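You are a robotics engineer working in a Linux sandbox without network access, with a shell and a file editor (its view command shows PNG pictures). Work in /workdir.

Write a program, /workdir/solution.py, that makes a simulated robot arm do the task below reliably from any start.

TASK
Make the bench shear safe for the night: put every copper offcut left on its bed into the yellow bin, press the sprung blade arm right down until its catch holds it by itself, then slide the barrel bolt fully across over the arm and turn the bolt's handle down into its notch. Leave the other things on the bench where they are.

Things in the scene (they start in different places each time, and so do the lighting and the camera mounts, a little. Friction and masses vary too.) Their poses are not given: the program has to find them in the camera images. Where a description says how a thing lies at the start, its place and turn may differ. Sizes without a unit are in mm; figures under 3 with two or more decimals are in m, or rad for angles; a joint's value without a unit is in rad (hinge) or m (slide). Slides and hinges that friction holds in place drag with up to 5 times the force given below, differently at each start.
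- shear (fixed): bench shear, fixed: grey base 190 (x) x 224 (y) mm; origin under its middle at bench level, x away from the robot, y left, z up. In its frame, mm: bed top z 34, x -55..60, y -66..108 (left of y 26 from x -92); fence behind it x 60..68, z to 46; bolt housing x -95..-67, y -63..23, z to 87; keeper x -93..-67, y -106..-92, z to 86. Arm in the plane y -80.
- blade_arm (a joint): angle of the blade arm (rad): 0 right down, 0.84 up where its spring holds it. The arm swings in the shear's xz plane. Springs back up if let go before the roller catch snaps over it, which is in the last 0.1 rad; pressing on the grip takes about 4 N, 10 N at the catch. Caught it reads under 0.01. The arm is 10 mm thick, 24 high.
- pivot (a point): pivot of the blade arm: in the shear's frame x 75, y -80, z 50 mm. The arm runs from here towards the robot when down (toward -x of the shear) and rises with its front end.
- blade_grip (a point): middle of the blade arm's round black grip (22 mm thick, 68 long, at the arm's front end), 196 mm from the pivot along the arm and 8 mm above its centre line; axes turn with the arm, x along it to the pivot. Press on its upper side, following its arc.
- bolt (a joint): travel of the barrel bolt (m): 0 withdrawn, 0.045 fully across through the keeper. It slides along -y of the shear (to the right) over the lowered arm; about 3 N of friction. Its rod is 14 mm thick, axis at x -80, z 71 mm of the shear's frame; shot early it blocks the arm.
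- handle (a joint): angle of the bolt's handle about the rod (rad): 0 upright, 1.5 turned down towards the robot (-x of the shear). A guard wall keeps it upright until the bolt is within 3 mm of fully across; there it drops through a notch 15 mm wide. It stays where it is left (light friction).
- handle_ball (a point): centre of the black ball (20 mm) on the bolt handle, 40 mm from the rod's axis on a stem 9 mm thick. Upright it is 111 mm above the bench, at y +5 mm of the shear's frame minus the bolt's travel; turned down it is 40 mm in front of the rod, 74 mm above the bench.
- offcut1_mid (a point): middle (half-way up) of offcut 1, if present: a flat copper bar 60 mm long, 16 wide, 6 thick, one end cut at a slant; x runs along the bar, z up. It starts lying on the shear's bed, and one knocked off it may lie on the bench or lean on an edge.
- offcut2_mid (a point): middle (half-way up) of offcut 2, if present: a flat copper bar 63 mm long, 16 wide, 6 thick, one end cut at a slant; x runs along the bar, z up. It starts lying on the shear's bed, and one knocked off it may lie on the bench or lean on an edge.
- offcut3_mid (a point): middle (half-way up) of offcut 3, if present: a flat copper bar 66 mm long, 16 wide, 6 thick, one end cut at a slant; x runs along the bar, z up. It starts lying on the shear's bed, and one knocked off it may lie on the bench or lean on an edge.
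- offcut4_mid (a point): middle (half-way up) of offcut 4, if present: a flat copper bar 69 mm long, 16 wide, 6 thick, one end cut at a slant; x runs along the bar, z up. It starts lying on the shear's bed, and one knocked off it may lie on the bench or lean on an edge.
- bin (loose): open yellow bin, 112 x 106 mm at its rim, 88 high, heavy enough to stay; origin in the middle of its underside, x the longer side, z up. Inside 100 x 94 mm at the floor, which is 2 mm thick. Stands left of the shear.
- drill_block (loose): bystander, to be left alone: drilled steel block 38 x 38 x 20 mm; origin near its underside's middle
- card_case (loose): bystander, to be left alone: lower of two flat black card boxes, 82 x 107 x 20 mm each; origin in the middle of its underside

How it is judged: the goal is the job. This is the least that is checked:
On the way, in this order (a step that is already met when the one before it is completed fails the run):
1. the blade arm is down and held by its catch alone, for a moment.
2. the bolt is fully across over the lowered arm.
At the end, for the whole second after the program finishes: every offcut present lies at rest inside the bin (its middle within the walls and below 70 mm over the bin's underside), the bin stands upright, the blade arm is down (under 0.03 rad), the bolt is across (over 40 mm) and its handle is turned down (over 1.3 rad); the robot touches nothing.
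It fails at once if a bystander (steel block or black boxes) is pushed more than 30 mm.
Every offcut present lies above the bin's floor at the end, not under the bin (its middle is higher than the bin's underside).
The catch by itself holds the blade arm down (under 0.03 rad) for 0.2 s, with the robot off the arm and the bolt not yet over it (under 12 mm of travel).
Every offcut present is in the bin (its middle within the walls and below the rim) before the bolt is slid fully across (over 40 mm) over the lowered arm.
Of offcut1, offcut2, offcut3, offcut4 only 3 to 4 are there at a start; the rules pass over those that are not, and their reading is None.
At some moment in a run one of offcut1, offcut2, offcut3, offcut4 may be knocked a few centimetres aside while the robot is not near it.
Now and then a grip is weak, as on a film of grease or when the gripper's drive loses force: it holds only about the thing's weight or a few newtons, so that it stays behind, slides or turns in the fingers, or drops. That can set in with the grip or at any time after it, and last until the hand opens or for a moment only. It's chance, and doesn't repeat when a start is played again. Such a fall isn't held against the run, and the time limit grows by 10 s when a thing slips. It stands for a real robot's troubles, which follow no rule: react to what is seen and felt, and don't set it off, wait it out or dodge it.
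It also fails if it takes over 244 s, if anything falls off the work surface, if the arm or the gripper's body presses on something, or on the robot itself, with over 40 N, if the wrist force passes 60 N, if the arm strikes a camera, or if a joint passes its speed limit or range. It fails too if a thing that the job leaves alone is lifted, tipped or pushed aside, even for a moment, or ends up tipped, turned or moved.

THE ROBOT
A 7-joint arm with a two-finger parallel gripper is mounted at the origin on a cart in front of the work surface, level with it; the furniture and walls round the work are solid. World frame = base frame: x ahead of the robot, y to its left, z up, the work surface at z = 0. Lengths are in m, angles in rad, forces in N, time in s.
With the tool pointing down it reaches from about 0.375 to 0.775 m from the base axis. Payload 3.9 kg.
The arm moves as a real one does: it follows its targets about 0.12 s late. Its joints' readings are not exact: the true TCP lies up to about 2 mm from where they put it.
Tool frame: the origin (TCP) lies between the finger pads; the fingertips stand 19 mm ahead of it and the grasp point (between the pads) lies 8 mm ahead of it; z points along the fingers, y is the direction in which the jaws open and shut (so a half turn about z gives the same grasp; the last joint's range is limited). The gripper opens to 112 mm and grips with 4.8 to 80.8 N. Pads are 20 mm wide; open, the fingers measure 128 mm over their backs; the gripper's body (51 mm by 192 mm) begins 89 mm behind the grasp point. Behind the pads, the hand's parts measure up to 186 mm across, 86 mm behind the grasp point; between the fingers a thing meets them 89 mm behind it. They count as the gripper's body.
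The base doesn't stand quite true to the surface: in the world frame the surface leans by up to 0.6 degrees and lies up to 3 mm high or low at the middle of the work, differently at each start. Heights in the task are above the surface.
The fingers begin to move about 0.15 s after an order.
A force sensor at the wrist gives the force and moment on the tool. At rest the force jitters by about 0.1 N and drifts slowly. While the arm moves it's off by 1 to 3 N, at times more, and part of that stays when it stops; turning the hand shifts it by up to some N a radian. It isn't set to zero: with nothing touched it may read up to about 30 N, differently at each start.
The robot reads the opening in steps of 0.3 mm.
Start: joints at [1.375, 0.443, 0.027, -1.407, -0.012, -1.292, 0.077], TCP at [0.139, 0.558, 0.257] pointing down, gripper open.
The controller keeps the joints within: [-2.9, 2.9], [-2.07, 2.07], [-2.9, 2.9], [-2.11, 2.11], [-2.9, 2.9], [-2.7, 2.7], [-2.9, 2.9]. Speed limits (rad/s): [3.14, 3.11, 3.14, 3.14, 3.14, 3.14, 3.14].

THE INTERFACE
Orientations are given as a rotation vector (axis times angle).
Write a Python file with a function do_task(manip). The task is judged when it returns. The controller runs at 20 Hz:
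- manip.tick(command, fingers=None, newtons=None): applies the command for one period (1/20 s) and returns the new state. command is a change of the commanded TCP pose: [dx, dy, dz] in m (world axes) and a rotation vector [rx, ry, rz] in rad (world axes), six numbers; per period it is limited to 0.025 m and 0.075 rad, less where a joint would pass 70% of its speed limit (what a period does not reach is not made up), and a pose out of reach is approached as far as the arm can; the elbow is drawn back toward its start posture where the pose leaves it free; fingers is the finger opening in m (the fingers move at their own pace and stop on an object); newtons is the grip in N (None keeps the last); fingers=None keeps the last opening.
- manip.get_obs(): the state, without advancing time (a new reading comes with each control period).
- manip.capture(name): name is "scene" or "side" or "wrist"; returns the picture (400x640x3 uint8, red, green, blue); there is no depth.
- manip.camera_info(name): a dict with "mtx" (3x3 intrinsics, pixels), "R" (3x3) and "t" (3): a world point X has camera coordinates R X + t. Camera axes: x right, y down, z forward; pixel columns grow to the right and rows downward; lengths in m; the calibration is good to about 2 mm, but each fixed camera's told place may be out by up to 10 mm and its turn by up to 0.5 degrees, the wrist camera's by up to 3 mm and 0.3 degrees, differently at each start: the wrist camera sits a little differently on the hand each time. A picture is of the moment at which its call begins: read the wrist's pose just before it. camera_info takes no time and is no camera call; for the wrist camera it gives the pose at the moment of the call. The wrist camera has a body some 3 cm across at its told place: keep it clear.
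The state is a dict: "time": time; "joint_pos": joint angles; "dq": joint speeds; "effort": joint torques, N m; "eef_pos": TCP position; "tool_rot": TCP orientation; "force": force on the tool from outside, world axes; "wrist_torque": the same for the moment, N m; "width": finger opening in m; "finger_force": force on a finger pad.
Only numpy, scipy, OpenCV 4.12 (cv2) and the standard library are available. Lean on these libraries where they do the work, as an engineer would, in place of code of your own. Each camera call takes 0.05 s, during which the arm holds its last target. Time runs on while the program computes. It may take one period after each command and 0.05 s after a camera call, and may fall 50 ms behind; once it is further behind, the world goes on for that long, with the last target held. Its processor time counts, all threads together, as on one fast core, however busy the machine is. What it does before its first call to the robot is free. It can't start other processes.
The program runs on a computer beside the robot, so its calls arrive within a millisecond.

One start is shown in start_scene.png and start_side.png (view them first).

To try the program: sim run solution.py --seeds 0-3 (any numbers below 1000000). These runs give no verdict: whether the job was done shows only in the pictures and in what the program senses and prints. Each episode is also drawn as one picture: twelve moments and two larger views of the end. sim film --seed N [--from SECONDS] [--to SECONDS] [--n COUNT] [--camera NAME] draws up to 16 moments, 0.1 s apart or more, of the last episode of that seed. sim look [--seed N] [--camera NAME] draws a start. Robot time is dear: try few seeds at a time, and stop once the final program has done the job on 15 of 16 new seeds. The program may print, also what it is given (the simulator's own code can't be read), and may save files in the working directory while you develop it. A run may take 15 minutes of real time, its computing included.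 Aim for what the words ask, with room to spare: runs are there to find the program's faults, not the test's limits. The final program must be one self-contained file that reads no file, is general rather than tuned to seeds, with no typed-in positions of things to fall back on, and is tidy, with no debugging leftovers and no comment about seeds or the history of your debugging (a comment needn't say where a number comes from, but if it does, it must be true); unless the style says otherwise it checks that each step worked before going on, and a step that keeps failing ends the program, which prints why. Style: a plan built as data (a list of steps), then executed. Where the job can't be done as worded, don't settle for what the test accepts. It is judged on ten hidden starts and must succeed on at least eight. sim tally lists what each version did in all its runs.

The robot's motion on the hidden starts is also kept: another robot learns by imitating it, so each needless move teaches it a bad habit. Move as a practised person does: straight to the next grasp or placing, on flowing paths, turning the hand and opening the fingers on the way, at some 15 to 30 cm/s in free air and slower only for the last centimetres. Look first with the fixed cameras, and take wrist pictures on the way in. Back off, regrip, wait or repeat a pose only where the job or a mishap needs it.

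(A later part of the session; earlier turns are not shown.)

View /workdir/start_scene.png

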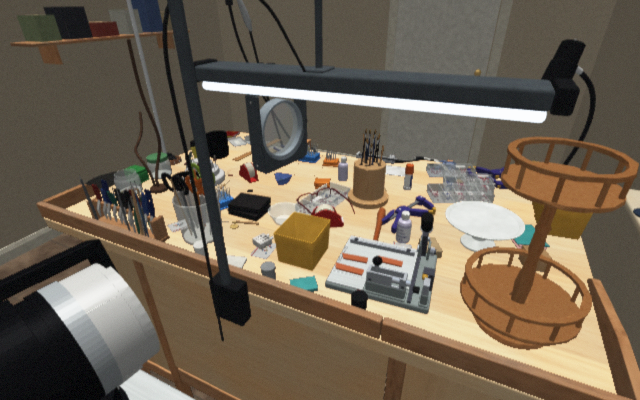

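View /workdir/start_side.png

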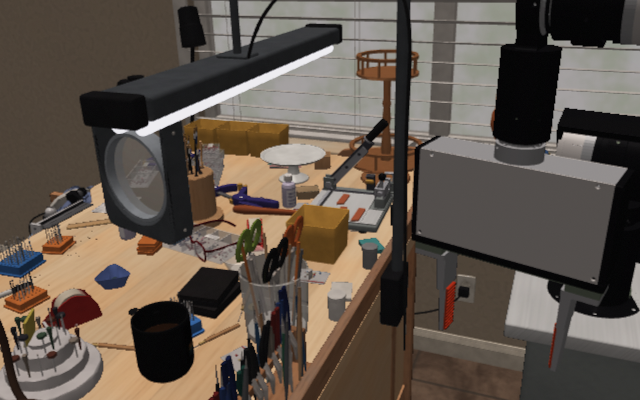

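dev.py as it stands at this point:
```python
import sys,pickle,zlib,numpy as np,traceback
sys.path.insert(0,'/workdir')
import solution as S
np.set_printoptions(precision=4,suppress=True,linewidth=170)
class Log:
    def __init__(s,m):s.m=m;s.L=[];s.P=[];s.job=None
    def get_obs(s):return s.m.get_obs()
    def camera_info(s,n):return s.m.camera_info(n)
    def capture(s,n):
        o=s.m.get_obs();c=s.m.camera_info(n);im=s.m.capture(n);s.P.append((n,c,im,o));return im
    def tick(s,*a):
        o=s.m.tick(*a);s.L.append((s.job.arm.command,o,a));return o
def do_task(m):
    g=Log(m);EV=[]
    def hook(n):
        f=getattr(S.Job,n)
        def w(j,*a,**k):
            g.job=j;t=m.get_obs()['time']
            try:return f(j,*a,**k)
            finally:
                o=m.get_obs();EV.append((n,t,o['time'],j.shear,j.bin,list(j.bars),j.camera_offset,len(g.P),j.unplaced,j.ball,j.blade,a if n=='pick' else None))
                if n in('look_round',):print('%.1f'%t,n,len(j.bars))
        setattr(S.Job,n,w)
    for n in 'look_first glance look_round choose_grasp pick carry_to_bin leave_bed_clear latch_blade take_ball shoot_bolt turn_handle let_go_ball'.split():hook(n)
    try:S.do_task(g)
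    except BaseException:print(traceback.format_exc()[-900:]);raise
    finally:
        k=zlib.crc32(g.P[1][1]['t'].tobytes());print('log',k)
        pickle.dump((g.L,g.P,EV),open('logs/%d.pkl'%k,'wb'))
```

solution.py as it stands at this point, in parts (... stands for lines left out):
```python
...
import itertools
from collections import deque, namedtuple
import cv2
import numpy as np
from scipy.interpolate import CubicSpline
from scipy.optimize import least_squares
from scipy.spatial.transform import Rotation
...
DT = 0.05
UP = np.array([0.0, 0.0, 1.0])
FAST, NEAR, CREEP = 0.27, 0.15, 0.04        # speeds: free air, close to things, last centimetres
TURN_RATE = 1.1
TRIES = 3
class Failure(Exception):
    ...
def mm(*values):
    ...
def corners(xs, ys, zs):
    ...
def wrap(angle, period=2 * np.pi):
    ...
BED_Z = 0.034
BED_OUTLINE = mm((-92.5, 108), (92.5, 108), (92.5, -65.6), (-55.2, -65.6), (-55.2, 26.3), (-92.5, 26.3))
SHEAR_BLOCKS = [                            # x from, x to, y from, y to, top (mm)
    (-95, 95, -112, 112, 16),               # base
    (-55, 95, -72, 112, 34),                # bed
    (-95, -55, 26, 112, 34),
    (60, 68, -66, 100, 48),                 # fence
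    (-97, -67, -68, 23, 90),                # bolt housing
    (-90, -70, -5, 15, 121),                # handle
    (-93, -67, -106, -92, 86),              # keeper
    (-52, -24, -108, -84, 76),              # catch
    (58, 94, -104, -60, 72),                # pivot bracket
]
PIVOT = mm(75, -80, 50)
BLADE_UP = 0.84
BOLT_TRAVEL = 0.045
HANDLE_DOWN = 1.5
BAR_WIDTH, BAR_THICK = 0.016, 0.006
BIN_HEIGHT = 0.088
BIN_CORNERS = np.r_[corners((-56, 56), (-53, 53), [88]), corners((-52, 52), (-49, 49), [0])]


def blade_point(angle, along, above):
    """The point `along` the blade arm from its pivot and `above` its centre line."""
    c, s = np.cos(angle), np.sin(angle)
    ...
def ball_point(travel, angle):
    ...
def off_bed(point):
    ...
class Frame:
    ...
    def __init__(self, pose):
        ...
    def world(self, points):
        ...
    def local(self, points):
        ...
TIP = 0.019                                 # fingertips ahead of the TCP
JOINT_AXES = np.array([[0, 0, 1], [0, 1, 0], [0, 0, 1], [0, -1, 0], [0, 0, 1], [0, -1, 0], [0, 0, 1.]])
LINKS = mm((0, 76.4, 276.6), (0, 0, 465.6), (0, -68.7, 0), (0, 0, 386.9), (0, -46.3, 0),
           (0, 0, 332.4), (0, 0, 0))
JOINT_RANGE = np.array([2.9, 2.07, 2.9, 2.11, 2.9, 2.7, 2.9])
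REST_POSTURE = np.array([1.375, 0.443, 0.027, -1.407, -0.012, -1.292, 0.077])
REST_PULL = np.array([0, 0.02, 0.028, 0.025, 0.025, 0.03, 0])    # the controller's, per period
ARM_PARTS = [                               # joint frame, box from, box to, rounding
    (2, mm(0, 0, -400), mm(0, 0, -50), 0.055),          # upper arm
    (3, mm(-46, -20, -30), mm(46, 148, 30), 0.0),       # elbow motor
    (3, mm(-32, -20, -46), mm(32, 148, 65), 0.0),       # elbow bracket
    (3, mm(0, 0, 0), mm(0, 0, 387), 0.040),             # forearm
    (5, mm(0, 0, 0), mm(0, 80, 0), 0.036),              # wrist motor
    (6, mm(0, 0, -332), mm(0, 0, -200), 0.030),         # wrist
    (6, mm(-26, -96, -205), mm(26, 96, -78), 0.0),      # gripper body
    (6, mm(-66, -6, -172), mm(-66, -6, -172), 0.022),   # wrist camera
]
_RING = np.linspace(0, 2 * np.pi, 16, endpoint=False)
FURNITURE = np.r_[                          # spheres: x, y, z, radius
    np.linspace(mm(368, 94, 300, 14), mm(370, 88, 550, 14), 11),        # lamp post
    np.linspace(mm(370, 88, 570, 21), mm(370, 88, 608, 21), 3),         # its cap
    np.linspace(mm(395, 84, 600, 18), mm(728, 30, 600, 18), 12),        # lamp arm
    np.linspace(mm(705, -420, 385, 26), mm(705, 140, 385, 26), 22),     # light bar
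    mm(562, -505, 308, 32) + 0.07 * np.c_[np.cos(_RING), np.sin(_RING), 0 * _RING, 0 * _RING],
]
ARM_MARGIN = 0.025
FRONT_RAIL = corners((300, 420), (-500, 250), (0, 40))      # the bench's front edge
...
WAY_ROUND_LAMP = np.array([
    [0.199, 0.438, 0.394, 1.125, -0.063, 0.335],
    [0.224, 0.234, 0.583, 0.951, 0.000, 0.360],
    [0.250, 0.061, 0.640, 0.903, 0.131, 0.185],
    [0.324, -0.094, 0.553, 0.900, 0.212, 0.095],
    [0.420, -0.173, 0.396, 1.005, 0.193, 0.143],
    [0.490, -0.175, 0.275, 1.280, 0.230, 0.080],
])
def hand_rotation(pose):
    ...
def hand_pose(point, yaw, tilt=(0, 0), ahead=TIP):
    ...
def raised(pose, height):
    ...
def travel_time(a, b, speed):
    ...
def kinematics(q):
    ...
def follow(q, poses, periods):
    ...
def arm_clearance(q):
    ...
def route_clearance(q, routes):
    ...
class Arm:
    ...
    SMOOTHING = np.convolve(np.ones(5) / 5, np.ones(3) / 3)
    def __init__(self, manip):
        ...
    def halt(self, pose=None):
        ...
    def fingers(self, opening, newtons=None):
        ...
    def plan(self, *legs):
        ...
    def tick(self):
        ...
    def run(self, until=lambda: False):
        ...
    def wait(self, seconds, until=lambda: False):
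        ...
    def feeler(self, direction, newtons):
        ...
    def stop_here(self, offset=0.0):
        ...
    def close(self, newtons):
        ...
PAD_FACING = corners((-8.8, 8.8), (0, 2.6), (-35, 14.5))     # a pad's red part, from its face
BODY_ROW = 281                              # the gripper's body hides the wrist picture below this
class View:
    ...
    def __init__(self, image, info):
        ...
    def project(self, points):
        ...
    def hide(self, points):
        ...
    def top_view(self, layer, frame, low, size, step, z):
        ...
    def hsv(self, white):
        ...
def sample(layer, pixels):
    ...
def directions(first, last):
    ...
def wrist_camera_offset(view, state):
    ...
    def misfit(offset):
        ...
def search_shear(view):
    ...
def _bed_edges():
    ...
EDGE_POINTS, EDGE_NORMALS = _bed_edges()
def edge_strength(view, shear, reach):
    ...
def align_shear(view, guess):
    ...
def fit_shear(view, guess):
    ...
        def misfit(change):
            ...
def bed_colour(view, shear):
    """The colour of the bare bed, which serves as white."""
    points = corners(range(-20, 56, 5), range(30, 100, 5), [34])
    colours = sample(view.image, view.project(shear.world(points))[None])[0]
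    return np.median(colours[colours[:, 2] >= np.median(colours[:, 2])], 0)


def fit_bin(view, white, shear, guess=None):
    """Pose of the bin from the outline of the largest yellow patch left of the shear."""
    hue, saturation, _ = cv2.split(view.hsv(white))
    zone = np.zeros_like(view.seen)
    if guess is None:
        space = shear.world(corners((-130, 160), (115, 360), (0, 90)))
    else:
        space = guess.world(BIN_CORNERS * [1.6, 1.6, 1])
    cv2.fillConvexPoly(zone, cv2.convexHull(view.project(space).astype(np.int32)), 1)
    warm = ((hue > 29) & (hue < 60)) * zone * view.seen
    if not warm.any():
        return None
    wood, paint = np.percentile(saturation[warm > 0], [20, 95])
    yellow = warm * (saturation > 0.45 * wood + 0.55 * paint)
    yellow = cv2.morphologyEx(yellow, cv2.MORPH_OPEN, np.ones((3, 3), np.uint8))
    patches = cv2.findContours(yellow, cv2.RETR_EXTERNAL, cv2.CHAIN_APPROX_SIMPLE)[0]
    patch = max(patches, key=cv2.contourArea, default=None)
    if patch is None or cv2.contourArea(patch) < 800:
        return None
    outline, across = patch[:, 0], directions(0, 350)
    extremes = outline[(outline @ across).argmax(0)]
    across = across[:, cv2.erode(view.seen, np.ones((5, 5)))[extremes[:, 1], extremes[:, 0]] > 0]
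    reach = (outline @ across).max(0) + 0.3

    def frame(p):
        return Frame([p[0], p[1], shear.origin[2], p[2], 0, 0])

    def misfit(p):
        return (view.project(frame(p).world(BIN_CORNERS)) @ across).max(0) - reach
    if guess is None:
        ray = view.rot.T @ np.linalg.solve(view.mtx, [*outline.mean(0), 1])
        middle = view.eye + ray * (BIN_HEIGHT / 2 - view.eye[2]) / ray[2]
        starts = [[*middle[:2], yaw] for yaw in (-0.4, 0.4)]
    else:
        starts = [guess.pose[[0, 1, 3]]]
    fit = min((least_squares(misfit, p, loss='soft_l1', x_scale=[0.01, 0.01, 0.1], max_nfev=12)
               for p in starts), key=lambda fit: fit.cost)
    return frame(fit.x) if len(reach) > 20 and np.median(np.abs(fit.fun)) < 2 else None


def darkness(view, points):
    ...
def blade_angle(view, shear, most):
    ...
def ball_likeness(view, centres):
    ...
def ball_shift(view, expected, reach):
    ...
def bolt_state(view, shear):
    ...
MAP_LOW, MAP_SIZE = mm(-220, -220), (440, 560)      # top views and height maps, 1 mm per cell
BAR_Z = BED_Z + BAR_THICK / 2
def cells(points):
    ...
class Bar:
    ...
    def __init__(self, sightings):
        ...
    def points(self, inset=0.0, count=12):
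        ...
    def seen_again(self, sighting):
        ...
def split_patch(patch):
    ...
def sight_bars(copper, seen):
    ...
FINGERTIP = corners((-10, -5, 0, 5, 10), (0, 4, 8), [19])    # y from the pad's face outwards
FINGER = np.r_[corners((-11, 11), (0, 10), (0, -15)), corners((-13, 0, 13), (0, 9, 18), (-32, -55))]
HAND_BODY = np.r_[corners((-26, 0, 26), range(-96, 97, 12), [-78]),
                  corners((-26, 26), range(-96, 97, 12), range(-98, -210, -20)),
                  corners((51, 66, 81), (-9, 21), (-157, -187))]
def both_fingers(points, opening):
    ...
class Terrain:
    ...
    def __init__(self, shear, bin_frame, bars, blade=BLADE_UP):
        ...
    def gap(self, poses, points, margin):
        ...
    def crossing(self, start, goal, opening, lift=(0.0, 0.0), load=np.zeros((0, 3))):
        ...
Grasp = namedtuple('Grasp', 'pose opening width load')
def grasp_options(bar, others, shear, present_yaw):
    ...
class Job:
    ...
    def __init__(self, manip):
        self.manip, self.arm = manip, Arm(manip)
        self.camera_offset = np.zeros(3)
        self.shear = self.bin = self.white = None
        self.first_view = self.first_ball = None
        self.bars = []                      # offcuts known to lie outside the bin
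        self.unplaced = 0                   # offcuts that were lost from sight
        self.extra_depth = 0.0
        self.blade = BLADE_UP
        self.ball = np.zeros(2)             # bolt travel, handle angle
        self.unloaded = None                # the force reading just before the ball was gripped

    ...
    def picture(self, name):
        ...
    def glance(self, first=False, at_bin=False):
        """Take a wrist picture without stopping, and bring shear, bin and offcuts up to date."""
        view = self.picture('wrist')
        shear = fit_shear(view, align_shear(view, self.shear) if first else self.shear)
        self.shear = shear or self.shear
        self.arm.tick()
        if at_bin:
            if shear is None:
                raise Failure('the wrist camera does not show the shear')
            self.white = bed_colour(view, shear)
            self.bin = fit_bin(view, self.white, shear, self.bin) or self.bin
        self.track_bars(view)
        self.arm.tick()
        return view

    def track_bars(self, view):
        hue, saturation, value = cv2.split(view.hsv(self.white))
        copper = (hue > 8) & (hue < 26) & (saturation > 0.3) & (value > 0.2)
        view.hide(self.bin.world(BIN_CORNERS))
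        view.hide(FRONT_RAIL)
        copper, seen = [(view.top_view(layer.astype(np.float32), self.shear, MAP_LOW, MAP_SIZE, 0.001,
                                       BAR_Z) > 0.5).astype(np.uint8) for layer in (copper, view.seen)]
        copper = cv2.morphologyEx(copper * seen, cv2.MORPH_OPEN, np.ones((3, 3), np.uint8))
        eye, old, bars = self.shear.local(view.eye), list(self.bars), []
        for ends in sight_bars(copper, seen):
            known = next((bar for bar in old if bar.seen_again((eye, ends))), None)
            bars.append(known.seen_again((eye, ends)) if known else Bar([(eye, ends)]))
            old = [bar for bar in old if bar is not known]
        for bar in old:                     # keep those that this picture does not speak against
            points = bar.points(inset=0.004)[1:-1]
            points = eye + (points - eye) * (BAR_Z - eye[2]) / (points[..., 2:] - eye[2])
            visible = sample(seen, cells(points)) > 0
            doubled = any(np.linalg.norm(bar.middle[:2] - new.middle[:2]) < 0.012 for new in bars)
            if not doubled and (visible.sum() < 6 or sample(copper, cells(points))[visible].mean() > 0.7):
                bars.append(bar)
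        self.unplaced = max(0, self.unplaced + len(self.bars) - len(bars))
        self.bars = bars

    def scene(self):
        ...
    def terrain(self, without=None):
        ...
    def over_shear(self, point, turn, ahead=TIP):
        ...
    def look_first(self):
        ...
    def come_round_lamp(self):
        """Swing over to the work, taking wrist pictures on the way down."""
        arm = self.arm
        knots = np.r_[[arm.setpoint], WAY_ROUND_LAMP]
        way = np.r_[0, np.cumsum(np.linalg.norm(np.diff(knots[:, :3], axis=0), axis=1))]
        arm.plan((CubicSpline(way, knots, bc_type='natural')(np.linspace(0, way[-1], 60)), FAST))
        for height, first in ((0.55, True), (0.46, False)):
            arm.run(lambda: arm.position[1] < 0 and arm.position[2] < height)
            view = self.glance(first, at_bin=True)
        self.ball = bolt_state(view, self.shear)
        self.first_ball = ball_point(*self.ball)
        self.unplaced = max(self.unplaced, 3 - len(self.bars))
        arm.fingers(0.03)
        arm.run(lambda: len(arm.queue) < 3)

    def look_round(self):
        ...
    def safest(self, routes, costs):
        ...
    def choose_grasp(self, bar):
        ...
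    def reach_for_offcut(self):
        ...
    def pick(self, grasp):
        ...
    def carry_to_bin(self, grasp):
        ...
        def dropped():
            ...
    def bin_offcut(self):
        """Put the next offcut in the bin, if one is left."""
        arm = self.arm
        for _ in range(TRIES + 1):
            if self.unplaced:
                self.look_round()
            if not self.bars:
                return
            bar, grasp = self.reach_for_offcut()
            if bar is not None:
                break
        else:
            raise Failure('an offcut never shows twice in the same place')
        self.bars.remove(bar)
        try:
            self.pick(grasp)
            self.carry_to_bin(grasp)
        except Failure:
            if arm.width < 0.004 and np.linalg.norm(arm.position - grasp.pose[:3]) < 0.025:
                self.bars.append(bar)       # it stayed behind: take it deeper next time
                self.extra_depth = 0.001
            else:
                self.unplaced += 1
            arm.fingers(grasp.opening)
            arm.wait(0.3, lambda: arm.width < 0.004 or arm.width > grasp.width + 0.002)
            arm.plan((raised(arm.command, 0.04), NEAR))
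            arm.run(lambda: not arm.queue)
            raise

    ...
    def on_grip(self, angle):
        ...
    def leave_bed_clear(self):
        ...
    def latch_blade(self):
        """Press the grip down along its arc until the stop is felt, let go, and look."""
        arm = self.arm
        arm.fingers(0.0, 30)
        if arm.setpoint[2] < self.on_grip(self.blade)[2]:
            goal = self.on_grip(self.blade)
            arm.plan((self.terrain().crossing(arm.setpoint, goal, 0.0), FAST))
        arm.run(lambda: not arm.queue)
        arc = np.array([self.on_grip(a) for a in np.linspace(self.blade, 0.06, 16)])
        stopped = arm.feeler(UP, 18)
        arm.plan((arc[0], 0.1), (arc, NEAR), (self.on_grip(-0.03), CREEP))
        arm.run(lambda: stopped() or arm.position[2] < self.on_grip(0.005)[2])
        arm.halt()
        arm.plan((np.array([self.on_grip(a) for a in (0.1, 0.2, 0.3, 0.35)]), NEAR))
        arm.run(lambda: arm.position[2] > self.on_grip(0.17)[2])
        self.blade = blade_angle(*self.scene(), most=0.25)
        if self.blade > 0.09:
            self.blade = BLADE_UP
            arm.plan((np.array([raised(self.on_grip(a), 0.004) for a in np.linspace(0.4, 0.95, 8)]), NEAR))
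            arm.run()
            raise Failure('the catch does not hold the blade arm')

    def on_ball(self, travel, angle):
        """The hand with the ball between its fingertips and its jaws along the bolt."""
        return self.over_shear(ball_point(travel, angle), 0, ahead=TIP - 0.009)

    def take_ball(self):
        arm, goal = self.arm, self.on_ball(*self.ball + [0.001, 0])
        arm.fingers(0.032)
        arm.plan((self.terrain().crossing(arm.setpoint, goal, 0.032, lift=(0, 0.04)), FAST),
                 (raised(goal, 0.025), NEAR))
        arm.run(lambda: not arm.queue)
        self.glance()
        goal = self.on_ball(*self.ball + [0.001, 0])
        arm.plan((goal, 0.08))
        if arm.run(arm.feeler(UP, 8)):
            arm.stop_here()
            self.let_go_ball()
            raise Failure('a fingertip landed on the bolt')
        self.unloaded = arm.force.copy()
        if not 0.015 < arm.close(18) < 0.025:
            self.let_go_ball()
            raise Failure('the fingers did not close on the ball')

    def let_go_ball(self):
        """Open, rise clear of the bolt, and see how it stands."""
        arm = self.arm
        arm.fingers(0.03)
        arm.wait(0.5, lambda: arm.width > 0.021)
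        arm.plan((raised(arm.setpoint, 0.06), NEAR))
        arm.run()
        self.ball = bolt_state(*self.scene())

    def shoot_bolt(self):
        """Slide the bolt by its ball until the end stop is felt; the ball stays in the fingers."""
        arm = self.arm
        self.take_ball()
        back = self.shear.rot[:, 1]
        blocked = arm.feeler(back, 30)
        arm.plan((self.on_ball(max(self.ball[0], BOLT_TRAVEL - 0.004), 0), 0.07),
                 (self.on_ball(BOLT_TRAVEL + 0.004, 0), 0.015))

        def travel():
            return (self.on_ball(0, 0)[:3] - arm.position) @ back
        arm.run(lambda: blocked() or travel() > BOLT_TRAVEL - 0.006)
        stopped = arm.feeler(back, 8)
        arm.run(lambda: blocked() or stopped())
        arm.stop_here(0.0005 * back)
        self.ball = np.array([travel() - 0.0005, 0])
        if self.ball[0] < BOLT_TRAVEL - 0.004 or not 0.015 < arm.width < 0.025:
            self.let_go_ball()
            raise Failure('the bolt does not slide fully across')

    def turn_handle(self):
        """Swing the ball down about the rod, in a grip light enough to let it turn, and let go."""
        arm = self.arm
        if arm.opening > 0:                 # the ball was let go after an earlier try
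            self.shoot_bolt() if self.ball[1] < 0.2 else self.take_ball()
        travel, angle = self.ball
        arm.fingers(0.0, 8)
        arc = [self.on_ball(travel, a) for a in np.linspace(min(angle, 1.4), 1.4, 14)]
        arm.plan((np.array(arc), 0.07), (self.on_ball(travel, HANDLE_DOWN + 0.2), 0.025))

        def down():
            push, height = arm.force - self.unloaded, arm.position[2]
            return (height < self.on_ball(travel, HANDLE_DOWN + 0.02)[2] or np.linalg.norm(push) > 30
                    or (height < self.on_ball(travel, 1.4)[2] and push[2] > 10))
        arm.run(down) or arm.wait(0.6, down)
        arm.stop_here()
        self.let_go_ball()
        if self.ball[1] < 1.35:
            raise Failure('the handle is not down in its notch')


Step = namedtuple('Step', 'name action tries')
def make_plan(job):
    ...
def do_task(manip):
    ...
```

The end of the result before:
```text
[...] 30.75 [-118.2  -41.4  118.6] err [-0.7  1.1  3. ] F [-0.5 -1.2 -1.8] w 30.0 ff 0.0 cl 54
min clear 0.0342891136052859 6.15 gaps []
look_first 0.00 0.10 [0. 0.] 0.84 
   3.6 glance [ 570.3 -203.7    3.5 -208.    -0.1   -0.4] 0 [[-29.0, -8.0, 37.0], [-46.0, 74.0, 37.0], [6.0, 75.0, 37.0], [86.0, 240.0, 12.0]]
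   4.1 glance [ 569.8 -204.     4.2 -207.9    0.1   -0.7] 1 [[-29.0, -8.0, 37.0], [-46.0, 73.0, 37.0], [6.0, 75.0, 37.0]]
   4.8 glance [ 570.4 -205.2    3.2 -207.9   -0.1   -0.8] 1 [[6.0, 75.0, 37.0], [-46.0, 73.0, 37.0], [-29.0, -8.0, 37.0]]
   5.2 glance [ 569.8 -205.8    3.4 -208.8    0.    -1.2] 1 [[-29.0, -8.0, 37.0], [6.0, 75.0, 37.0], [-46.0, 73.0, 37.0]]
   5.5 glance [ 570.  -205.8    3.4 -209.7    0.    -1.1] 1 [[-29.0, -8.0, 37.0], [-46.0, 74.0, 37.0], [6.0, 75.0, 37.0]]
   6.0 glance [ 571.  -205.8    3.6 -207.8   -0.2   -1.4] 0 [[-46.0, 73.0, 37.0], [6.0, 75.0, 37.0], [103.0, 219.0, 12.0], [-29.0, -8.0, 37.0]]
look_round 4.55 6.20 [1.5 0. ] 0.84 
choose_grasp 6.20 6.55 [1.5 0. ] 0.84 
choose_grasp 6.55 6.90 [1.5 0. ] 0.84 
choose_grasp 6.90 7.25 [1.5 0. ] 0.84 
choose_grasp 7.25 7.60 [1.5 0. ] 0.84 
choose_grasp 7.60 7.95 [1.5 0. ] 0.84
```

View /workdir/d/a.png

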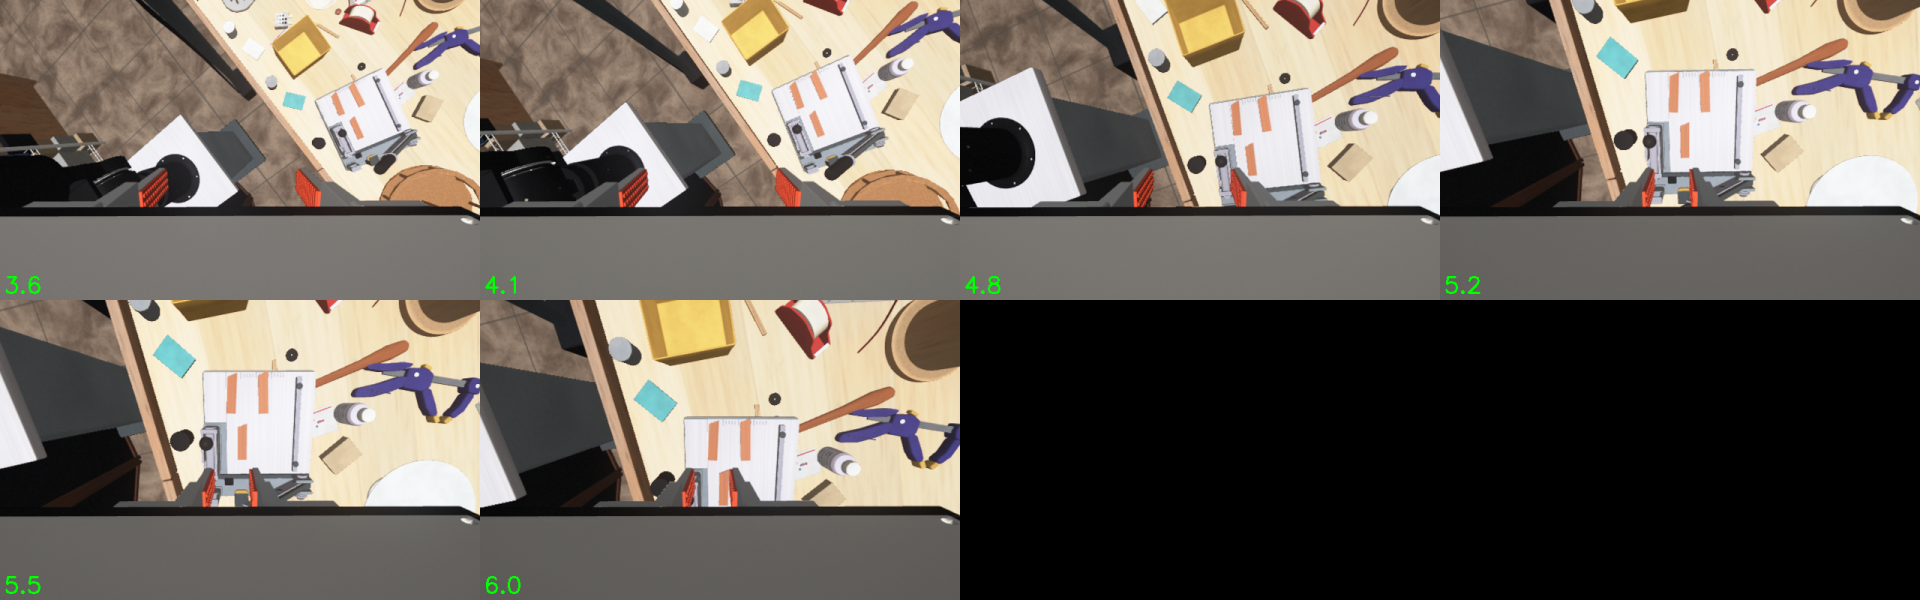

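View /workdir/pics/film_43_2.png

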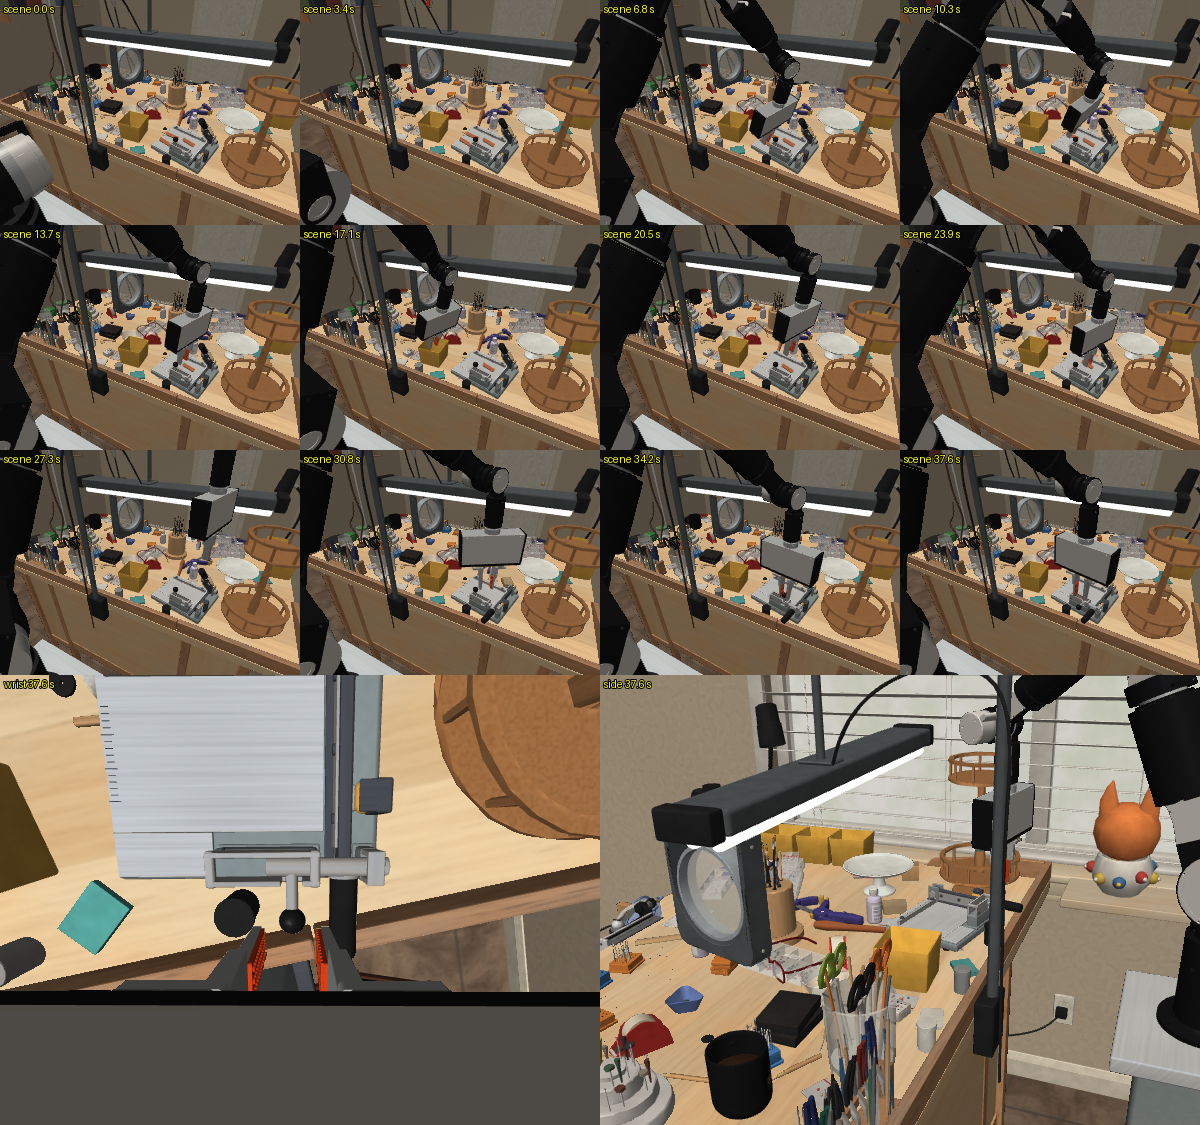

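```bash
cd /workdir; cat > t7.py <<'E'
import glob,pickle,numpy as np,cv2,sys
from solution import *
for f in glob.glob('logs/*.pkl'):
    L,P,EV=pickle.load(open(f,'rb'));G=[e for e in EV if e[0]=='glance'];white=None;rows={}
    for n,e in enumerate(G):
        p=P[e[7]-1];v=View(p[2],p[1]);sh=e[3]
        if n<2:white=bed_colour(v,sh)
        v.seen[228:]=0;v.hide(e[4].world(BIN_CORNERS));v.hide(FRONT_RAIL)
        hsv=v.hsv(white);h,s,val=cv2.split(hsv)
        m=((h>8)&(h<28)&(s>.28)&(val>.2)&(v.seen>0)).astype('f4')
        T=lambda l:v.top_view(l,sh,MAP_LOW,MAP_SIZE,.001,BAR_Z)
        c=cv2.morphologyEx((T(m)>.5).astype('u1'),cv2.MORPH_OPEN,np.ones((3,3)));H=T(hsv)
        k,lab,st,cen=cv2.connectedComponentsWithStats(c)
        for i in range(1,k):
            if st[i,4]<150:continue
            xy=cen[i]-220;key='bed' if off_bed(xy/1000)<0 else 'file' if xy[0]>115 and xy[1]<190 and xy[1]>-20 else 'car' if xy[1]<-130 else str((xy/60).round()*60)
            rows.setdefault(key,[]).append([*np.median(H[lab==i],0),min(cv2.minAreaRect(np.argwhere(lab==i).astype('f4'))[1]),st[i,4]])
    print(f,white)
    for k,r in rows.items():print('   %-16s'%k,len(r),np.min(r,0).round(2).tolist(),np.max(r,0).round(2).tolist())
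E
python3 t7.py
```

```text
logs/3459348712.pkl [229. 232. 237.]
   car              2 [25.38, 0.57, 0.64, 7.92, 505.0] [25.5, 0.58, 0.78, 69.0, 10333.0]
   bed              16 [16.79, 0.57, 0.62, 15.0, 218.0] [18.22, 0.61, 0.94, 17.08, 1049.0]
   file             12 [18.57, 0.64, 0.5, 18.94, 1630.0] [19.67, 0.67, 0.76, 23.07, 2121.0]
   [ 60. 300.]      2 [12.75, 0.5, 0.47, 14.0, 188.0] [13.98, 0.54, 0.72, 15.0, 217.0]
logs/178431585.pkl [230. 235. 233.]
   car              4 [24.47, 0.31, 0.35, 11.94, 442.0] [24.76, 0.56, 0.86, 43.0, 2275.0]
   bed              8 [17.85, 0.46, 0.8, 13.0, 182.0] [19.9, 0.55, 1.01, 16.89, 1042.0]
   file             18 [10.93, 0.52, 0.36, 14.78, 238.0] [20.18, 0.58, 0.82, 63.4, 2795.0]
   [180. 180.]      4 [13.36, 0.48, 0.44, 9.82, 194.0] [16.29, 0.5, 0.65, 17.33, 378.0]
   [180. 240.]      2 [16.5, 0.46, 0.66, 14.0, 194.0] [17.31, 0.47, 0.81, 15.0, 195.0]
   [-180.  300.]    2 [24.83, 0.35, 0.6, 30.0, 1922.0] [25.01, 0.35, 0.62, 31.0, 2046.0]
   [-240.  300.]    2 [24.0, 0.37, 0.44, 16.0, 345.0] [24.83, 0.37, 0.51, 25.0, 1345.0]
logs/87704176.pkl [243. 244. 243.]
   car              2 [25.26, 0.53, 0.48, 9.84, 677.0] [25.92, 0.56, 0.63, 70.0, 10342.0]
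   bed              11 [16.97, 0.54, 0.66, 10.0, 153.0] [19.76, 0.61, 0.94, 17.55, 1068.0]
   file             8 [18.47, 0.63, 0.4, 22.3, 2158.0] [19.38, 0.66, 0.63, 23.67, 2316.0]
   [ 60. 300.]      2 [11.45, 0.47, 0.37, 14.0, 183.0] [12.76, 0.5, 0.57, 15.0, 207.0]
logs/1004920889.pkl [243. 244. 245.]
   car              2 [25.85, 0.55, 0.62, 11.95, 795.0] [26.21, 0.56, 0.68, 69.0, 8794.0]
   bed              9 [18.32, 0.52, 0.8, 15.88, 274.0] [21.46, 0.59, 0.98, 17.21, 1076.0]
   file             7 [18.65, 0.64, 0.51, 15.29, 1559.0] [19.56, 0.66, 0.71, 16.15, 1651.0]
   [120. 300.]      3 [12.59, 0.48, 0.48, 14.0, 194.0] [13.53, 0.51, 0.66, 15.0, 208.0]
logs/4093299574.pkl [245. 244. 247.]
   car              1 [27.05, 0.51, 0.74, 13.66, 746.0] [27.05, 0.51, 0.74, 13.66, 746.0]
   bed              17 [20.06, 0.48, 0.88, 14.0, 766.0] [22.04, 0.51, 0.95, 16.82, 1051.0]
   file             6 [20.26, 0.57, 0.7, 22.22, 2156.0] [20.5, 0.58, 0.76, 23.41, 2254.0]
   [ 60. 240.]      4 [8.85, 0.56, 0.36, 10.6, 156.0] [9.48, 0.6, 0.42, 25.39, 1519.0]
   [ 60. 300.]      1 [14.6, 0.43, 0.72, 14.0, 185.0] [14.6, 0.43, 0.72, 14.0, 185.0]
   [120. 180.]      2 [9.6, 0.56, 0.39, 9.01, 161.0] [9.63, 0.56, 0.39, 10.8, 175.0]
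   [120. 240.]      1 [9.57, 0.55, 0.38, 12.27, 242.0] [9.57, 0.55, 0.38, 12.27, 242.0]
logs/4051495264.pkl [231. 238. 244.]
   car              2 [25.75, 0.52, 0.75, 13.98, 1043.0] [26.19, 0.53, 0.79, 40.0, 4741.0]
   bed              9 [19.44, 0.55, 0.8, 15.22, 258.0] [20.56, 0.58, 0.97, 17.38, 996.0]
   file             7 [18.76, 0.62, 0.6, 21.5, 1922.0] [19.65, 0.65, 0.78, 23.29, 2013.0]
   [ 60. 300.]      1 [11.09, 0.45, 0.72, 14.0, 203.0] [11.09, 0.45, 0.72, 14.0, 203.0]
   [ 60. 240.]      2 [10.26, 0.46, 0.57, 14.0, 196.0] [10.45, 0.47, 0.68, 14.0, 202.0]
```

```bash
cd /workdir; cat > ed.py <<'E'
s=open('solution.py').read()
def rep(a,b):
    global s
    assert a in s,a
    s=s.replace(a,b)
def between(a,b,new):
    global s
    i=s.index(a);j=s.index(b,i);s=s[:i]+new+s[j:]
def save():open('solution.py','w').write(s)
E
python3 - <<'E'
exec(open('ed.py').read())
rep('''def fit_bin(''','''def copper_hue(view, white, shear):
    """The hue of the offcuts that lie on the bed."""
    points = corners(range(-54, 56, 2), range(-60, 105, 2), [37])
    hue, saturation, _ = sample(view.hsv(white), view.project(shear.world(points))[None])[0].T
    coloured = (saturation > 0.35) & (hue < 35)
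    if coloured.sum() < 100:
        raise Failure('no copper shows on the bed')
    return np.median(hue[coloured])


def fit_bin(''')
rep('''            self.white = bed_colour(view, shear)
''','''            self.white = bed_colour(view, shear)
            self.hue = copper_hue(view, self.white, shear)
''')
rep("self.bin = self.white = None","self.bin = self.white = self.hue = None")
rep("copper = (hue > 8) & (hue < 26) & (saturation > 0.3) & (value > 0.2)","copper = (np.abs(hue - self.hue) < 5.5) & (saturation > 0.3) & (value > 0.2)")
between("    def take_ball(self)","    def let_go_ball",'''    def take_ball(self):
        """Come down round the ball and close until it is caged; a firm grip would bind."""
        arm = self.arm
        goal = self.on_ball(*self.ball)
        arm.fingers(0.032)
        arm.plan((self.terrain().crossing(arm.setpoint, goal, 0.032, lift=(0, 0.04)), FAST),
                 (raised(goal, 0.025), NEAR))
        arm.run(lambda: not arm.queue)
        self.glance()
        goal = self.on_ball(*self.ball)
        arm.plan((goal, 0.08))
        landed = arm.feeler(UP, 8)
        arm.run(lambda: landed() or arm.position[2] < goal[2] + 0.004)
        if landed():
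            arm.stop_here()
            self.let_go_ball()
            raise Failure('a fingertip landed on the bolt')
        self.unloaded = arm.force.copy()
        arm.fingers(BALL_SIZE, 30)
        arm.wait(0.5, lambda: arm.width < BALL_SIZE + 0.005)
        self.has_ball = True

''')
rep("        arm.fingers(0.03)\n        arm.wait(0.5, lambda: arm.width > 0.021)","        arm.fingers(0.03, 30)\n        self.has_ball = False\n        arm.wait(0.5, lambda: arm.width > BALL_SIZE + 0.001)")
rep("        self.unloaded = None ","        self.has_ball = False\n        self.unloaded = None ")
rep("HANDLE_DOWN = 1.5\n","HANDLE_DOWN = 1.5\nBALL_SIZE = 0.02\n")
between("        back = self.shear.rot[:, 1]","    def turn_handle",'''        back = self.shear.rot[:, 1]
        blocked = arm.feeler(back, 30)
        arm.plan((self.on_ball(max(self.ball[0], BOLT_TRAVEL - 0.003), 0), 0.07),
                 (self.on_ball(BOLT_TRAVEL + 0.012, 0), 0.02))

        def travel():
            return (self.on_ball(0, 0)[:3] - arm.position) @ back - (arm.width - BALL_SIZE) / 2
        arm.run(lambda: blocked() or travel() > BOLT_TRAVEL - 0.006)
        stopped = arm.feeler(back, 5)
        felt = arm.run(lambda: blocked() or (stopped() and travel() > BOLT_TRAVEL - 0.003))
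        reached = travel()
        arm.stop_here()
        if not felt or reached < BOLT_TRAVEL - 0.003:
            self.let_go_ball()
            raise Failure('the bolt does not slide fully across')
        self.ball = np.array([min(reached, BOLT_TRAVEL + 0.001), 0])

''')
rep("if arm.opening > 0:                 # the ball","if not self.has_ball:               # the ball")
rep("self.on_ball(travel, HANDLE_DOWN + 0.2), 0.025)","self.on_ball(travel, HANDLE_DOWN + 0.3), 0.03)")
rep("HANDLE_DOWN + 0.02)[2]","HANDLE_DOWN + 0.12)[2]")
rep("push[2] > 10","push[2] > 8")
rep("self.on_grip(0.005)[2])","self.on_grip(0.012)[2])")
rep("arm.position - grasp.pose[:3]) < 0.025","arm.position - grasp.pose[:3]) < 0.04")
save()
E
sim run dev.py --seeds 3-10 | grep -v drawn | sed 's/peaks.*limit)//'
```

```text
seed 3: ran (29.3 s)
  : {'wrist_N': 25.93, 'joint_speed': 0.36}
  printed:
    Done: offcuts binned, blade arm latched, bolt across, handle down.
    log 1004920889
seed 4: ran (29.05 s)
  : {'wrist_N': 22.47, 'joint_speed': 0.36}
  printed:
    Done: offcuts binned, blade arm latched, bolt across, handle down.
    log 4093299574
seed 5: ran (28.9 s)
  : {'wrist_N': 22.92, 'joint_speed': 0.36}
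  printed:
    Done: offcuts binned, blade arm latched, bolt across, handle down.
    log 4051495264
seed 6: ran (29.45 s)
  : {'wrist_N': 25.72, 'joint_speed': 0.36}
  printed:
    Done: offcuts binned, blade arm latched, bolt across, handle down.
    log 3718512611
seed 7: stopped at 13.96 s: the arm or the gripper's body pressed on something with over 40 N (arm forearm on tube_lamp_c18) (13.96 s)
  : {'wrist_N': 10.74, 'joint_speed': 0.32}
  printed:
        step.action()
        ~~~~~~~~~~~^^
      File "/workdir/solution.py", line 956, in bin_offcut
        bar, grasp = self.reach_for_offcut()
                     ~~~~~~~~~~~~~~~~~~~~~^^
      File "/workdir/solution.py", line 892, in reach_for_offcut
        arm.run(lambda: np.linalg.norm(arm.position - route[-1, :3]) < 0.03 or not arm.queue)
        ~~~~~~~^^^^^^^^^^^^^^^^^^^^^^^^^^^^^^^^^^^^^^^^^^^^^^^^^^^^^^^^^^^^^^^^^^^^^^^^^^^^^^
      File "/workdir/solution.py", line 266, in run
        self.tick()
        ~~~~~~~~~^^
      File "/workdir/solution.py", line 258, in tick
        self.state = self.manip.tick(change, self.opening, self.newtons)
                     ~~~~~~~~~~~~~~~^^^^^^^^^^^^^^^^^^^^^^^^^^^^^^^^^^^^
      File "/workdir/dev.py", line 12, in tick
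        o=s.m.tick(*a);s.L.append((s.job.arm.command,o,a));return o
    Over: ended
    
    log 2425465130
seed 8: ran (33.9 s)
  : {'wrist_N': 23.94, 'joint_speed': 0.36}
  printed:
    Done: offcuts binned, blade arm latched, bolt across, handle down.
    log 2008932752
seed 9: ran (33.65 s)
  : {'wrist_N': 27.3, 'joint_speed': 0.36}
  printed:
    Done: offcuts binned, blade arm latched, bolt across, handle down.
    log 2206851795
seed 10: ran (29.4 s)
  : {'wrist_N': 24.63, 'joint_speed': 0.36}
  printed:
    Done: offcuts binned, blade arm latched, bolt across, handle down.
    log 1779086354
8 run
```

```bash
cd /workdir; python3 an.py 2425465130;python3 an.py 2425465130 12.5 14 2; wc -l solution.py; python3 -c "
from solution import *
import pickle
np.set_printoptions(precision=3,suppress=True,linewidth=170)
L=pickle.load(open('logs/2425465130.pkl','rb'))[0]
for c,o,a in L[-24::2]+L[-1:]:
  q=o['joint_pos'];O,R=kinematics(q[None]);print(q,arm_clearance(q[None]),((np.array([[.37,.088,.62],[.37,.088,.58]])-O[3,0])@R[3,0]).ravel(),o['effort'][:4])
"; python3 an.py 1779086354 23 30 2
```

```text
min clear 0.01622425103114158 13.95 gaps []
look_first 0.00 0.10 [0. 0.] 0.84 
   3.6 glance [ 564.7 -185.7    2.  -132.1    0.5   -1.1] 0 [[19.0, -6.0, 37.0], [-31.0, -3.0, 37.0], [7.0, 74.0, 37.0]]
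   4.1 glance [ 564.4 -185.9    1.4 -133.2    0.8   -1.9] 0 [[19.0, -7.0, 37.0], [-31.0, -4.0, 37.0], [6.0, 74.0, 37.0]]
choose_grasp 4.55 4.60 [1.5 0. ] 0.84 
   5.5 glance [ 566.6 -187.6   -0.3 -132.4    0.7   -1.9] 0 [[19.0, -7.0, 37.0], [-31.0, -4.0, 37.0], [6.0, 74.0, 37.0]]
pick 5.70 6.80 [1.5 0. ] 0.84 [ 582.9 -112.6   55.7 1437.5  317.2  -42.5   30. ]
carry_to_bin 6.80 8.45 [1.5 0. ] 0.84 
choose_grasp 8.45 8.50 [1.5 0. ] 0.84 
   9.8 glance [ 566.1 -187.1   -0.3 -133.6    0.6   -2.2] 0 [[19.0, -7.0, 37.0], [-31.0, -4.0, 37.0]]
pick 9.90 10.85 [1.5 0. ] 0.84 [ 534.8 -180.6   54.7 1537.   159.9   -5.4   23. ]
carry_to_bin 10.85 12.75 [1.5 0. ] 0.84 
choose_grasp 12.75 12.80 [1.5 0. ] 0.84 
min clear 0.01622425103114158 13.95 gaps []
12.55 [-63.9 251.8 105.5] err [ -1.   -1.9 -15.7] F [0. 0. 0.] w 14.9 ff 25.0 cl 26
12.65 [-64.3 251.9  91.6] err [ -0.6  -2.1 -12.3] F [-0.   0.9 -0.3] w 14.9 ff 25.0 cl 27
12.75 [-65.1 251.9  81.2] err [ 0.  -2.1 -6.4] F [0.3 0.2 0.2] w 17.5 ff 0.0 cl 29
12.85 [-65.3 252.   76.8] err [ 0.2 -2.2 -2.5] F [0.  0.4 0.2] w 27.1 ff 0.0 cl 29
12.95 [-65.4 252.2  76.3] err [ 0.3 -2.4  1.6] F [0.  0.4 0.8] w 29.8 ff 0.0 cl 29
13.05 [-68.6 252.   78.5] err [ 3.7 -3.4 11.6] F [-0.8  0.5 -1.2] w 30.0 ff 0.0 cl 29
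13.15 [-67.2 248.6  91.4] err [ 5.2 -8.3 13.2] F [-0.5  0.8  0.9] w 30.0 ff 0.0 cl 29
13.25 [-62.2 239.3 104.3] err [  6.6 -17.7   7.4] F [-0.3  2.2  1.7] w 30.0 ff 0.0 cl 32
13.35 [-53.9 219.6 111.8] err [  6.8 -23.1  -0.4] F [1.  0.1 2.2] w 30.0 ff 0.0 cl 41
13.45 [-44.5 194.4 113.4] err [  6.1 -23.8  -3.5] F [1.1 0.3 1.1] w 30.0 ff 0.0 cl 53
13.55 [-35.7 168.4 111.4] err [  6.1 -23.7  -3.7] F [ 0.1 -0.4  0.1] w 30.0 ff 0.0 cl 57
13.65 [-27.  142.6 109. ] err [  5.9 -23.8  -3.6] F [-0.3 -0.6  0.1] w 30.0 ff 0.0 cl 53
13.75 [-18.1 116.8 106.7] err [  5.6 -23.9  -3.5] F [ 0.7 -0.3  0.4] w 30.0 ff 0.0 cl 42
13.85 [ -9.1  91.  104.5] err [  5.3 -24.   -3.5] F [0.2 0.6 0.2] w 30.0 ff 0.0 cl 27
13.95 [ -0.2  65.4 102.5] err [  5.  -24.2  -3.7] F [-1.3 -1.6 -1. ] w 30.0 ff 0.0 cl 16
1127 solution.py
[-0.092  0.481  0.129 -1.829  0.353 -0.757 -1.768] [0.029] [-0.047  0.093  0.158 -0.018  0.09   0.185] [  2.231 -22.771   3.041   5.264]
[-0.092  0.485  0.129 -1.829  0.354 -0.755 -1.77 ] [0.03] [-0.048  0.093  0.156 -0.018  0.091  0.183] [  3.935 -22.026  -0.983   6.376]
[-0.092  0.484  0.129 -1.829  0.354 -0.758 -1.77 ] [0.03] [-0.048  0.093  0.156 -0.018  0.091  0.183] [  9.387 -59.182  -8.476  17.534]
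[-0.092  0.474  0.124 -1.82   0.353 -0.786 -1.762] [0.03] [-0.046  0.093  0.162 -0.016  0.091  0.188] [  6.127 -56.881  -8.246  19.83 ]
[-0.092  0.458  0.115 -1.798  0.34  -0.825 -1.757] [0.031] [-0.041  0.094  0.17  -0.01   0.092  0.196] [-17.937 -35.713  -8.217  18.255]
[-0.103  0.454  0.104 -1.769  0.317 -0.862 -1.76 ] [0.037] [-0.035  0.1    0.172 -0.003  0.098  0.197] [-17.557 -10.733  -8.893  18.984]
[-0.125  0.462  0.092 -1.737  0.29  -0.893 -1.775] [0.048] [-0.029  0.11   0.168  0.004  0.109  0.191] [-13.827  -2.846  -7.275  17.89 ]
[-0.149  0.481  0.08  -1.704  0.261 -0.92  -1.793] [0.06] [-0.023  0.122  0.157  0.01   0.12   0.18 ] [-12.12  -11.159  -7.002  18.565]
[-0.174  0.505  0.07  -1.669  0.232 -0.944 -1.811] [0.056] [-0.018  0.133  0.143  0.015  0.132  0.166] [-11.948 -13.832  -7.177  18.876]
[-0.198  0.529  0.062 -1.633  0.204 -0.967 -1.829] [0.05] [-0.013  0.144  0.129  0.02   0.142  0.151] [-11.961 -14.78   -7.335  19.032]
[-0.222  0.554  0.054 -1.594  0.175 -0.99  -1.846] [0.035] [-0.009  0.154  0.114  0.025  0.152  0.136] [-11.953 -15.582  -7.443  19.22 ]
[-0.246  0.581  0.048 -1.554  0.146 -1.012 -1.862] [0.021] [-0.005  0.163  0.098  0.029  0.162  0.12 ] [-11.924 -16.475  -7.556  19.391]
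[-0.257  0.594  0.045 -1.533  0.132 -1.023 -1.871] [0.016] [-0.003  0.167  0.091  0.031  0.166  0.112] [-11.51  -11.749  -8.609  19.889]
min clear 0.011003566229725887 9.6 gaps []
23.05 [-85.  -22.2 144.3] err [ 1.   5.4 -2.8] F [0. 0. 0.] w 32.1 ff 0.0 cl 44
23.15 [-83.8 -16.5 144.4] err [ 1.   5.4 -2.7] F [-0.3 -0.2 -0. ] w 32.1 ff 0.0 cl 42
23.25 [-82.4 -10.8 144.5] err [ 0.9  5.4 -2.9] F [ 0.  -0.6  0.1] w 32.1 ff 0.0 cl 41
23.40 [-81.7  -3.3 142.6] err [ 1.1  2.4 -3.8] F [-0.4 -0.  -0.5] w 32.1 ff 0.0 cl 39
23.50 [-80.3  -2.1 140.1] err [ 0.4  2.4 -7.3] F [-0.6  0.4  0.1] w 32.1 ff 0.0 cl 37
23.60 [-78.3  -2.4 136.1] err [-1.3  3.3 -9.1] F [ 0.4 -0.3  0.3] w 32.1 ff 0.0 cl 34
23.70 [-78.9  -0.6 129.3] err [-0.8  1.6 -7.6] F [-0.   0.6 -0.2] w 32.1 ff 0.0 cl 32
23.80 [-78.7   2.9 121.6] err [-1.1 -1.5 -6.9] F [-0.3  0.5 -0.2] w 32.1 ff 0.0 cl 29
23.90 [-78.9   4.1 113.4] err [-0.9 -2.4 -5.8] F [ 0.4  0.4 -0.4] w 32.1 ff 0.0 cl 25
24.00 [-79.7   3.5 106.8] err [-0.3 -1.6 -3.4] F [-0.  -0.1 -0.8] w 32.1 ff 0.0 cl 22
24.10 [-80.    3.  103.3] err [ 0.  -1.  -1.3] F [ 0.1 -0.3 -0.5] w 32.1 ff 0.0 cl 21
24.20 [-80.1   2.6 102. ] err [ 0.1 -0.6  0. ] F [-0.2 -0.2 -0.4] w 32.1 ff 0.0 cl 21
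24.30 [-80.4   2.4 100.9] err [ 0.4 -0.4  1.1] F [ 0.1 -0.3 -0.1] w 24.3 ff 0.0 cl 21
24.40 [-80.8   2.3  99.8] err [ 0.7 -0.5  2.2] F [-0.1 -0.1 -0.2] w 20.6 ff 0.0 cl 21
24.50 [-80.8   2.2  99.6] err [ 0.7 -2.5  2.4] F [-1.   3.3 -0.1] w 20.1 ff 1.7 cl 22
24.60 [-80.6   1.5  99.8] err [ 0.5 -6.6  2.2] F [-1.1 10.2 -2.9] w 20.1 ff 4.9 cl 23
24.70 [-80.9  -2.8  99.5] err [ 0.8 -9.1  2.5] F [ 1.3 10.   3.8] w 20.1 ff 5.0 cl 24
24.80 [-81.5  -9.8  99.4] err [ 1.5 -9.1  2.6] F [1.1 9.9 4.5] w 20.1 ff 5.0 cl 24
24.90 [-81.5 -16.8  99.7] err [ 1.5 -9.1  2.3] F [ 0.3  9.9 -2.1] w 20.1 ff 5.0 cl 26
25.00 [-81.6 -23.3  99.9] err [ 1.6 -9.   2.1] F [ 1.   9.7 -9.6] w 20.1 ff 4.9 cl 27
25.10 [-81.7 -28.8 100.3] err [ 1.7 -8.1  1.7] F [ 0.7  9.7 -9.6] w 20.1 ff 4.9 cl 29
25.20 [-81.8 -33.  100.5] err [ 1.8 -6.8  1.5] F [  0.3   9.3 -10.2] w 20.1 ff 4.8 cl 31
25.30 [-81.8 -35.5 100.5] err [ 1.8 -6.3  1.5] F [ 0.6  9.5 -9. ] w 20.1 ff 4.8 cl 32
25.40 [-81.8 -37.5 100.4] err [ 1.8 -6.2  1.6] F [ 0.2  9.5 -7.1] w 20.1 ff 4.8 cl 34
25.50 [-81.8 -39.6 100.4] err [ 1.8 -6.2  1.6] F [ 0.1  9.4 -5.3] w 20.1 ff 4.8 cl 35
25.60 [-81.8 -41.1 100.3] err [ 1.8 -6.7  1.7] F [ 0.1 13.4 -2.8] w 20.1 ff 6.8 cl 36
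25.70 [-81.8 -41.3 100.1] err [ 1.8 -8.3  1.9] F [-1.5 15.5  2.2] w 20.6 ff 8.0 cl 37
25.80 [-81.7 -40.9  99.9] err [-0.2 -0.2  0.6] F [ 1.1 10.8  5.5] w 20.1 ff 5.5 cl 37
25.90 [-82.5 -40.4 100. ] err [-1.1 -0.6  1. ] F [1.6 8.3 2.3] w 19.3 ff 8.0 cl 38
26.00 [-85.  -40.2  99.9] err [-3.1 -0.8  0.8] F [2.3 5.2 1. ] w 19.3 ff 8.0 cl 39
26.10 [-89.7 -40.   99.1] err [-4.7 -0.9 -0.2] F [2.2 2.6 1.1] w 19.3 ff 8.0 cl 41
26.20 [-96.1 -40.   97.2] err [-4.5 -1.  -1.4] F [ 2.3  2.9 -0.6] w 19.3 ff 8.0 cl 44
26.30 [-102.3  -40.    94.1] err [-3.8 -1.  -2.5] F [ 2.2  3.4 -0.2] w 19.3 ff 8.0 cl 46
26.40 [-107.9  -40.    90.1] err [-3.1 -1.  -3.5] F [1.1 4.1 1.7] w 19.3 ff 8.0 cl 47
26.50 [-112.7  -40.    85. ] err [-2.1 -1.  -4.2] F [0.1 4.9 2.1] w 19.3 ff 8.0 cl 48
26.60 [-115.9  -40.    80.4] err [-1.5 -1.  -5.7] F [0.2 5.7 1.6] w 19.3 ff 8.0 cl 48
26.70 [-117.7  -40.    76.8] err [-1.  -1.  -7.3] F [-1.1  5.6  2.9] w 19.3 ff 8.0 cl 47
26.80 [-119.2  -40.    72.8] err [ 0.1 -1.  -7.3] F [-2.5  6.3  2.6] w 19.3 ff 8.0 cl 46
26.90 [-120.2  -39.9   69. ] err [ 1.1 -1.1 -6.6] F [-3.9  5.9  2.3] w 19.3 ff 8.0 cl 45
27.00 [-120.7  -39.9   65.7] err [ 1.6 -1.1 -6.3] F [-5.   6.   2.1] w 19.3 ff 8.0 cl 45
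27.10 [-120.9  -39.9   62.6] err [ 1.9 -1.1 -6.2] F [-5.1  5.9  1.6] w 19.3 ff 8.0 cl 44
27.20 [-120.9  -40.    60.8] err [ 1.9 -1.  -6.6] F [-7.6  8.5 21.8] w 18.8 ff 30.0 cl 44
27.30 [-120.9  -39.9   61.3] err [ 0. -0.  0.] F [-4.5  7.9 11.2] w 18.8 ff 30.0 cl 44
27.40 [-121.1  -41.    61.9] err [ 0.2  1.  -0.6] F [-0.4 -0.4 -0.5] w 26.4 ff 0.0 cl 44
27.50 [-120.9  -41.1   62.1] err [0.1 1.1 1.3] F [-0.1 -0.2 -0.5] w 29.5 ff 0.0 cl 44
27.60 [-122.7  -40.2   65. ] err [1.8 0.2 5.9] F [ 0.1 -0.1 -1.1] w 30.0 ff 0.0 cl 44
27.70 [-124.2  -39.5   74.2] err [ 3.2 -0.4  9.7] F [-0.6 -0.4 -1. ] w 30.0 ff 0.0 cl 45
27.80 [-122.7  -40.    89. ] err [1.7 0.1 9.8] F [-0.1  0.4  0. ] w 30.0 ff 0.0 cl 47
27.90 [-122.2  -40.3  103.8] err [1.3 0.3 8.1] F [-0.5 -0.4 -0.2] w 30.0 ff 0.0 cl 49
28.00 [-121.7  -40.4  115.3] err [0.8 0.4 4.1] F [-0.1 -0.2  0.2] w 30.0 ff 0.0 cl 51
```

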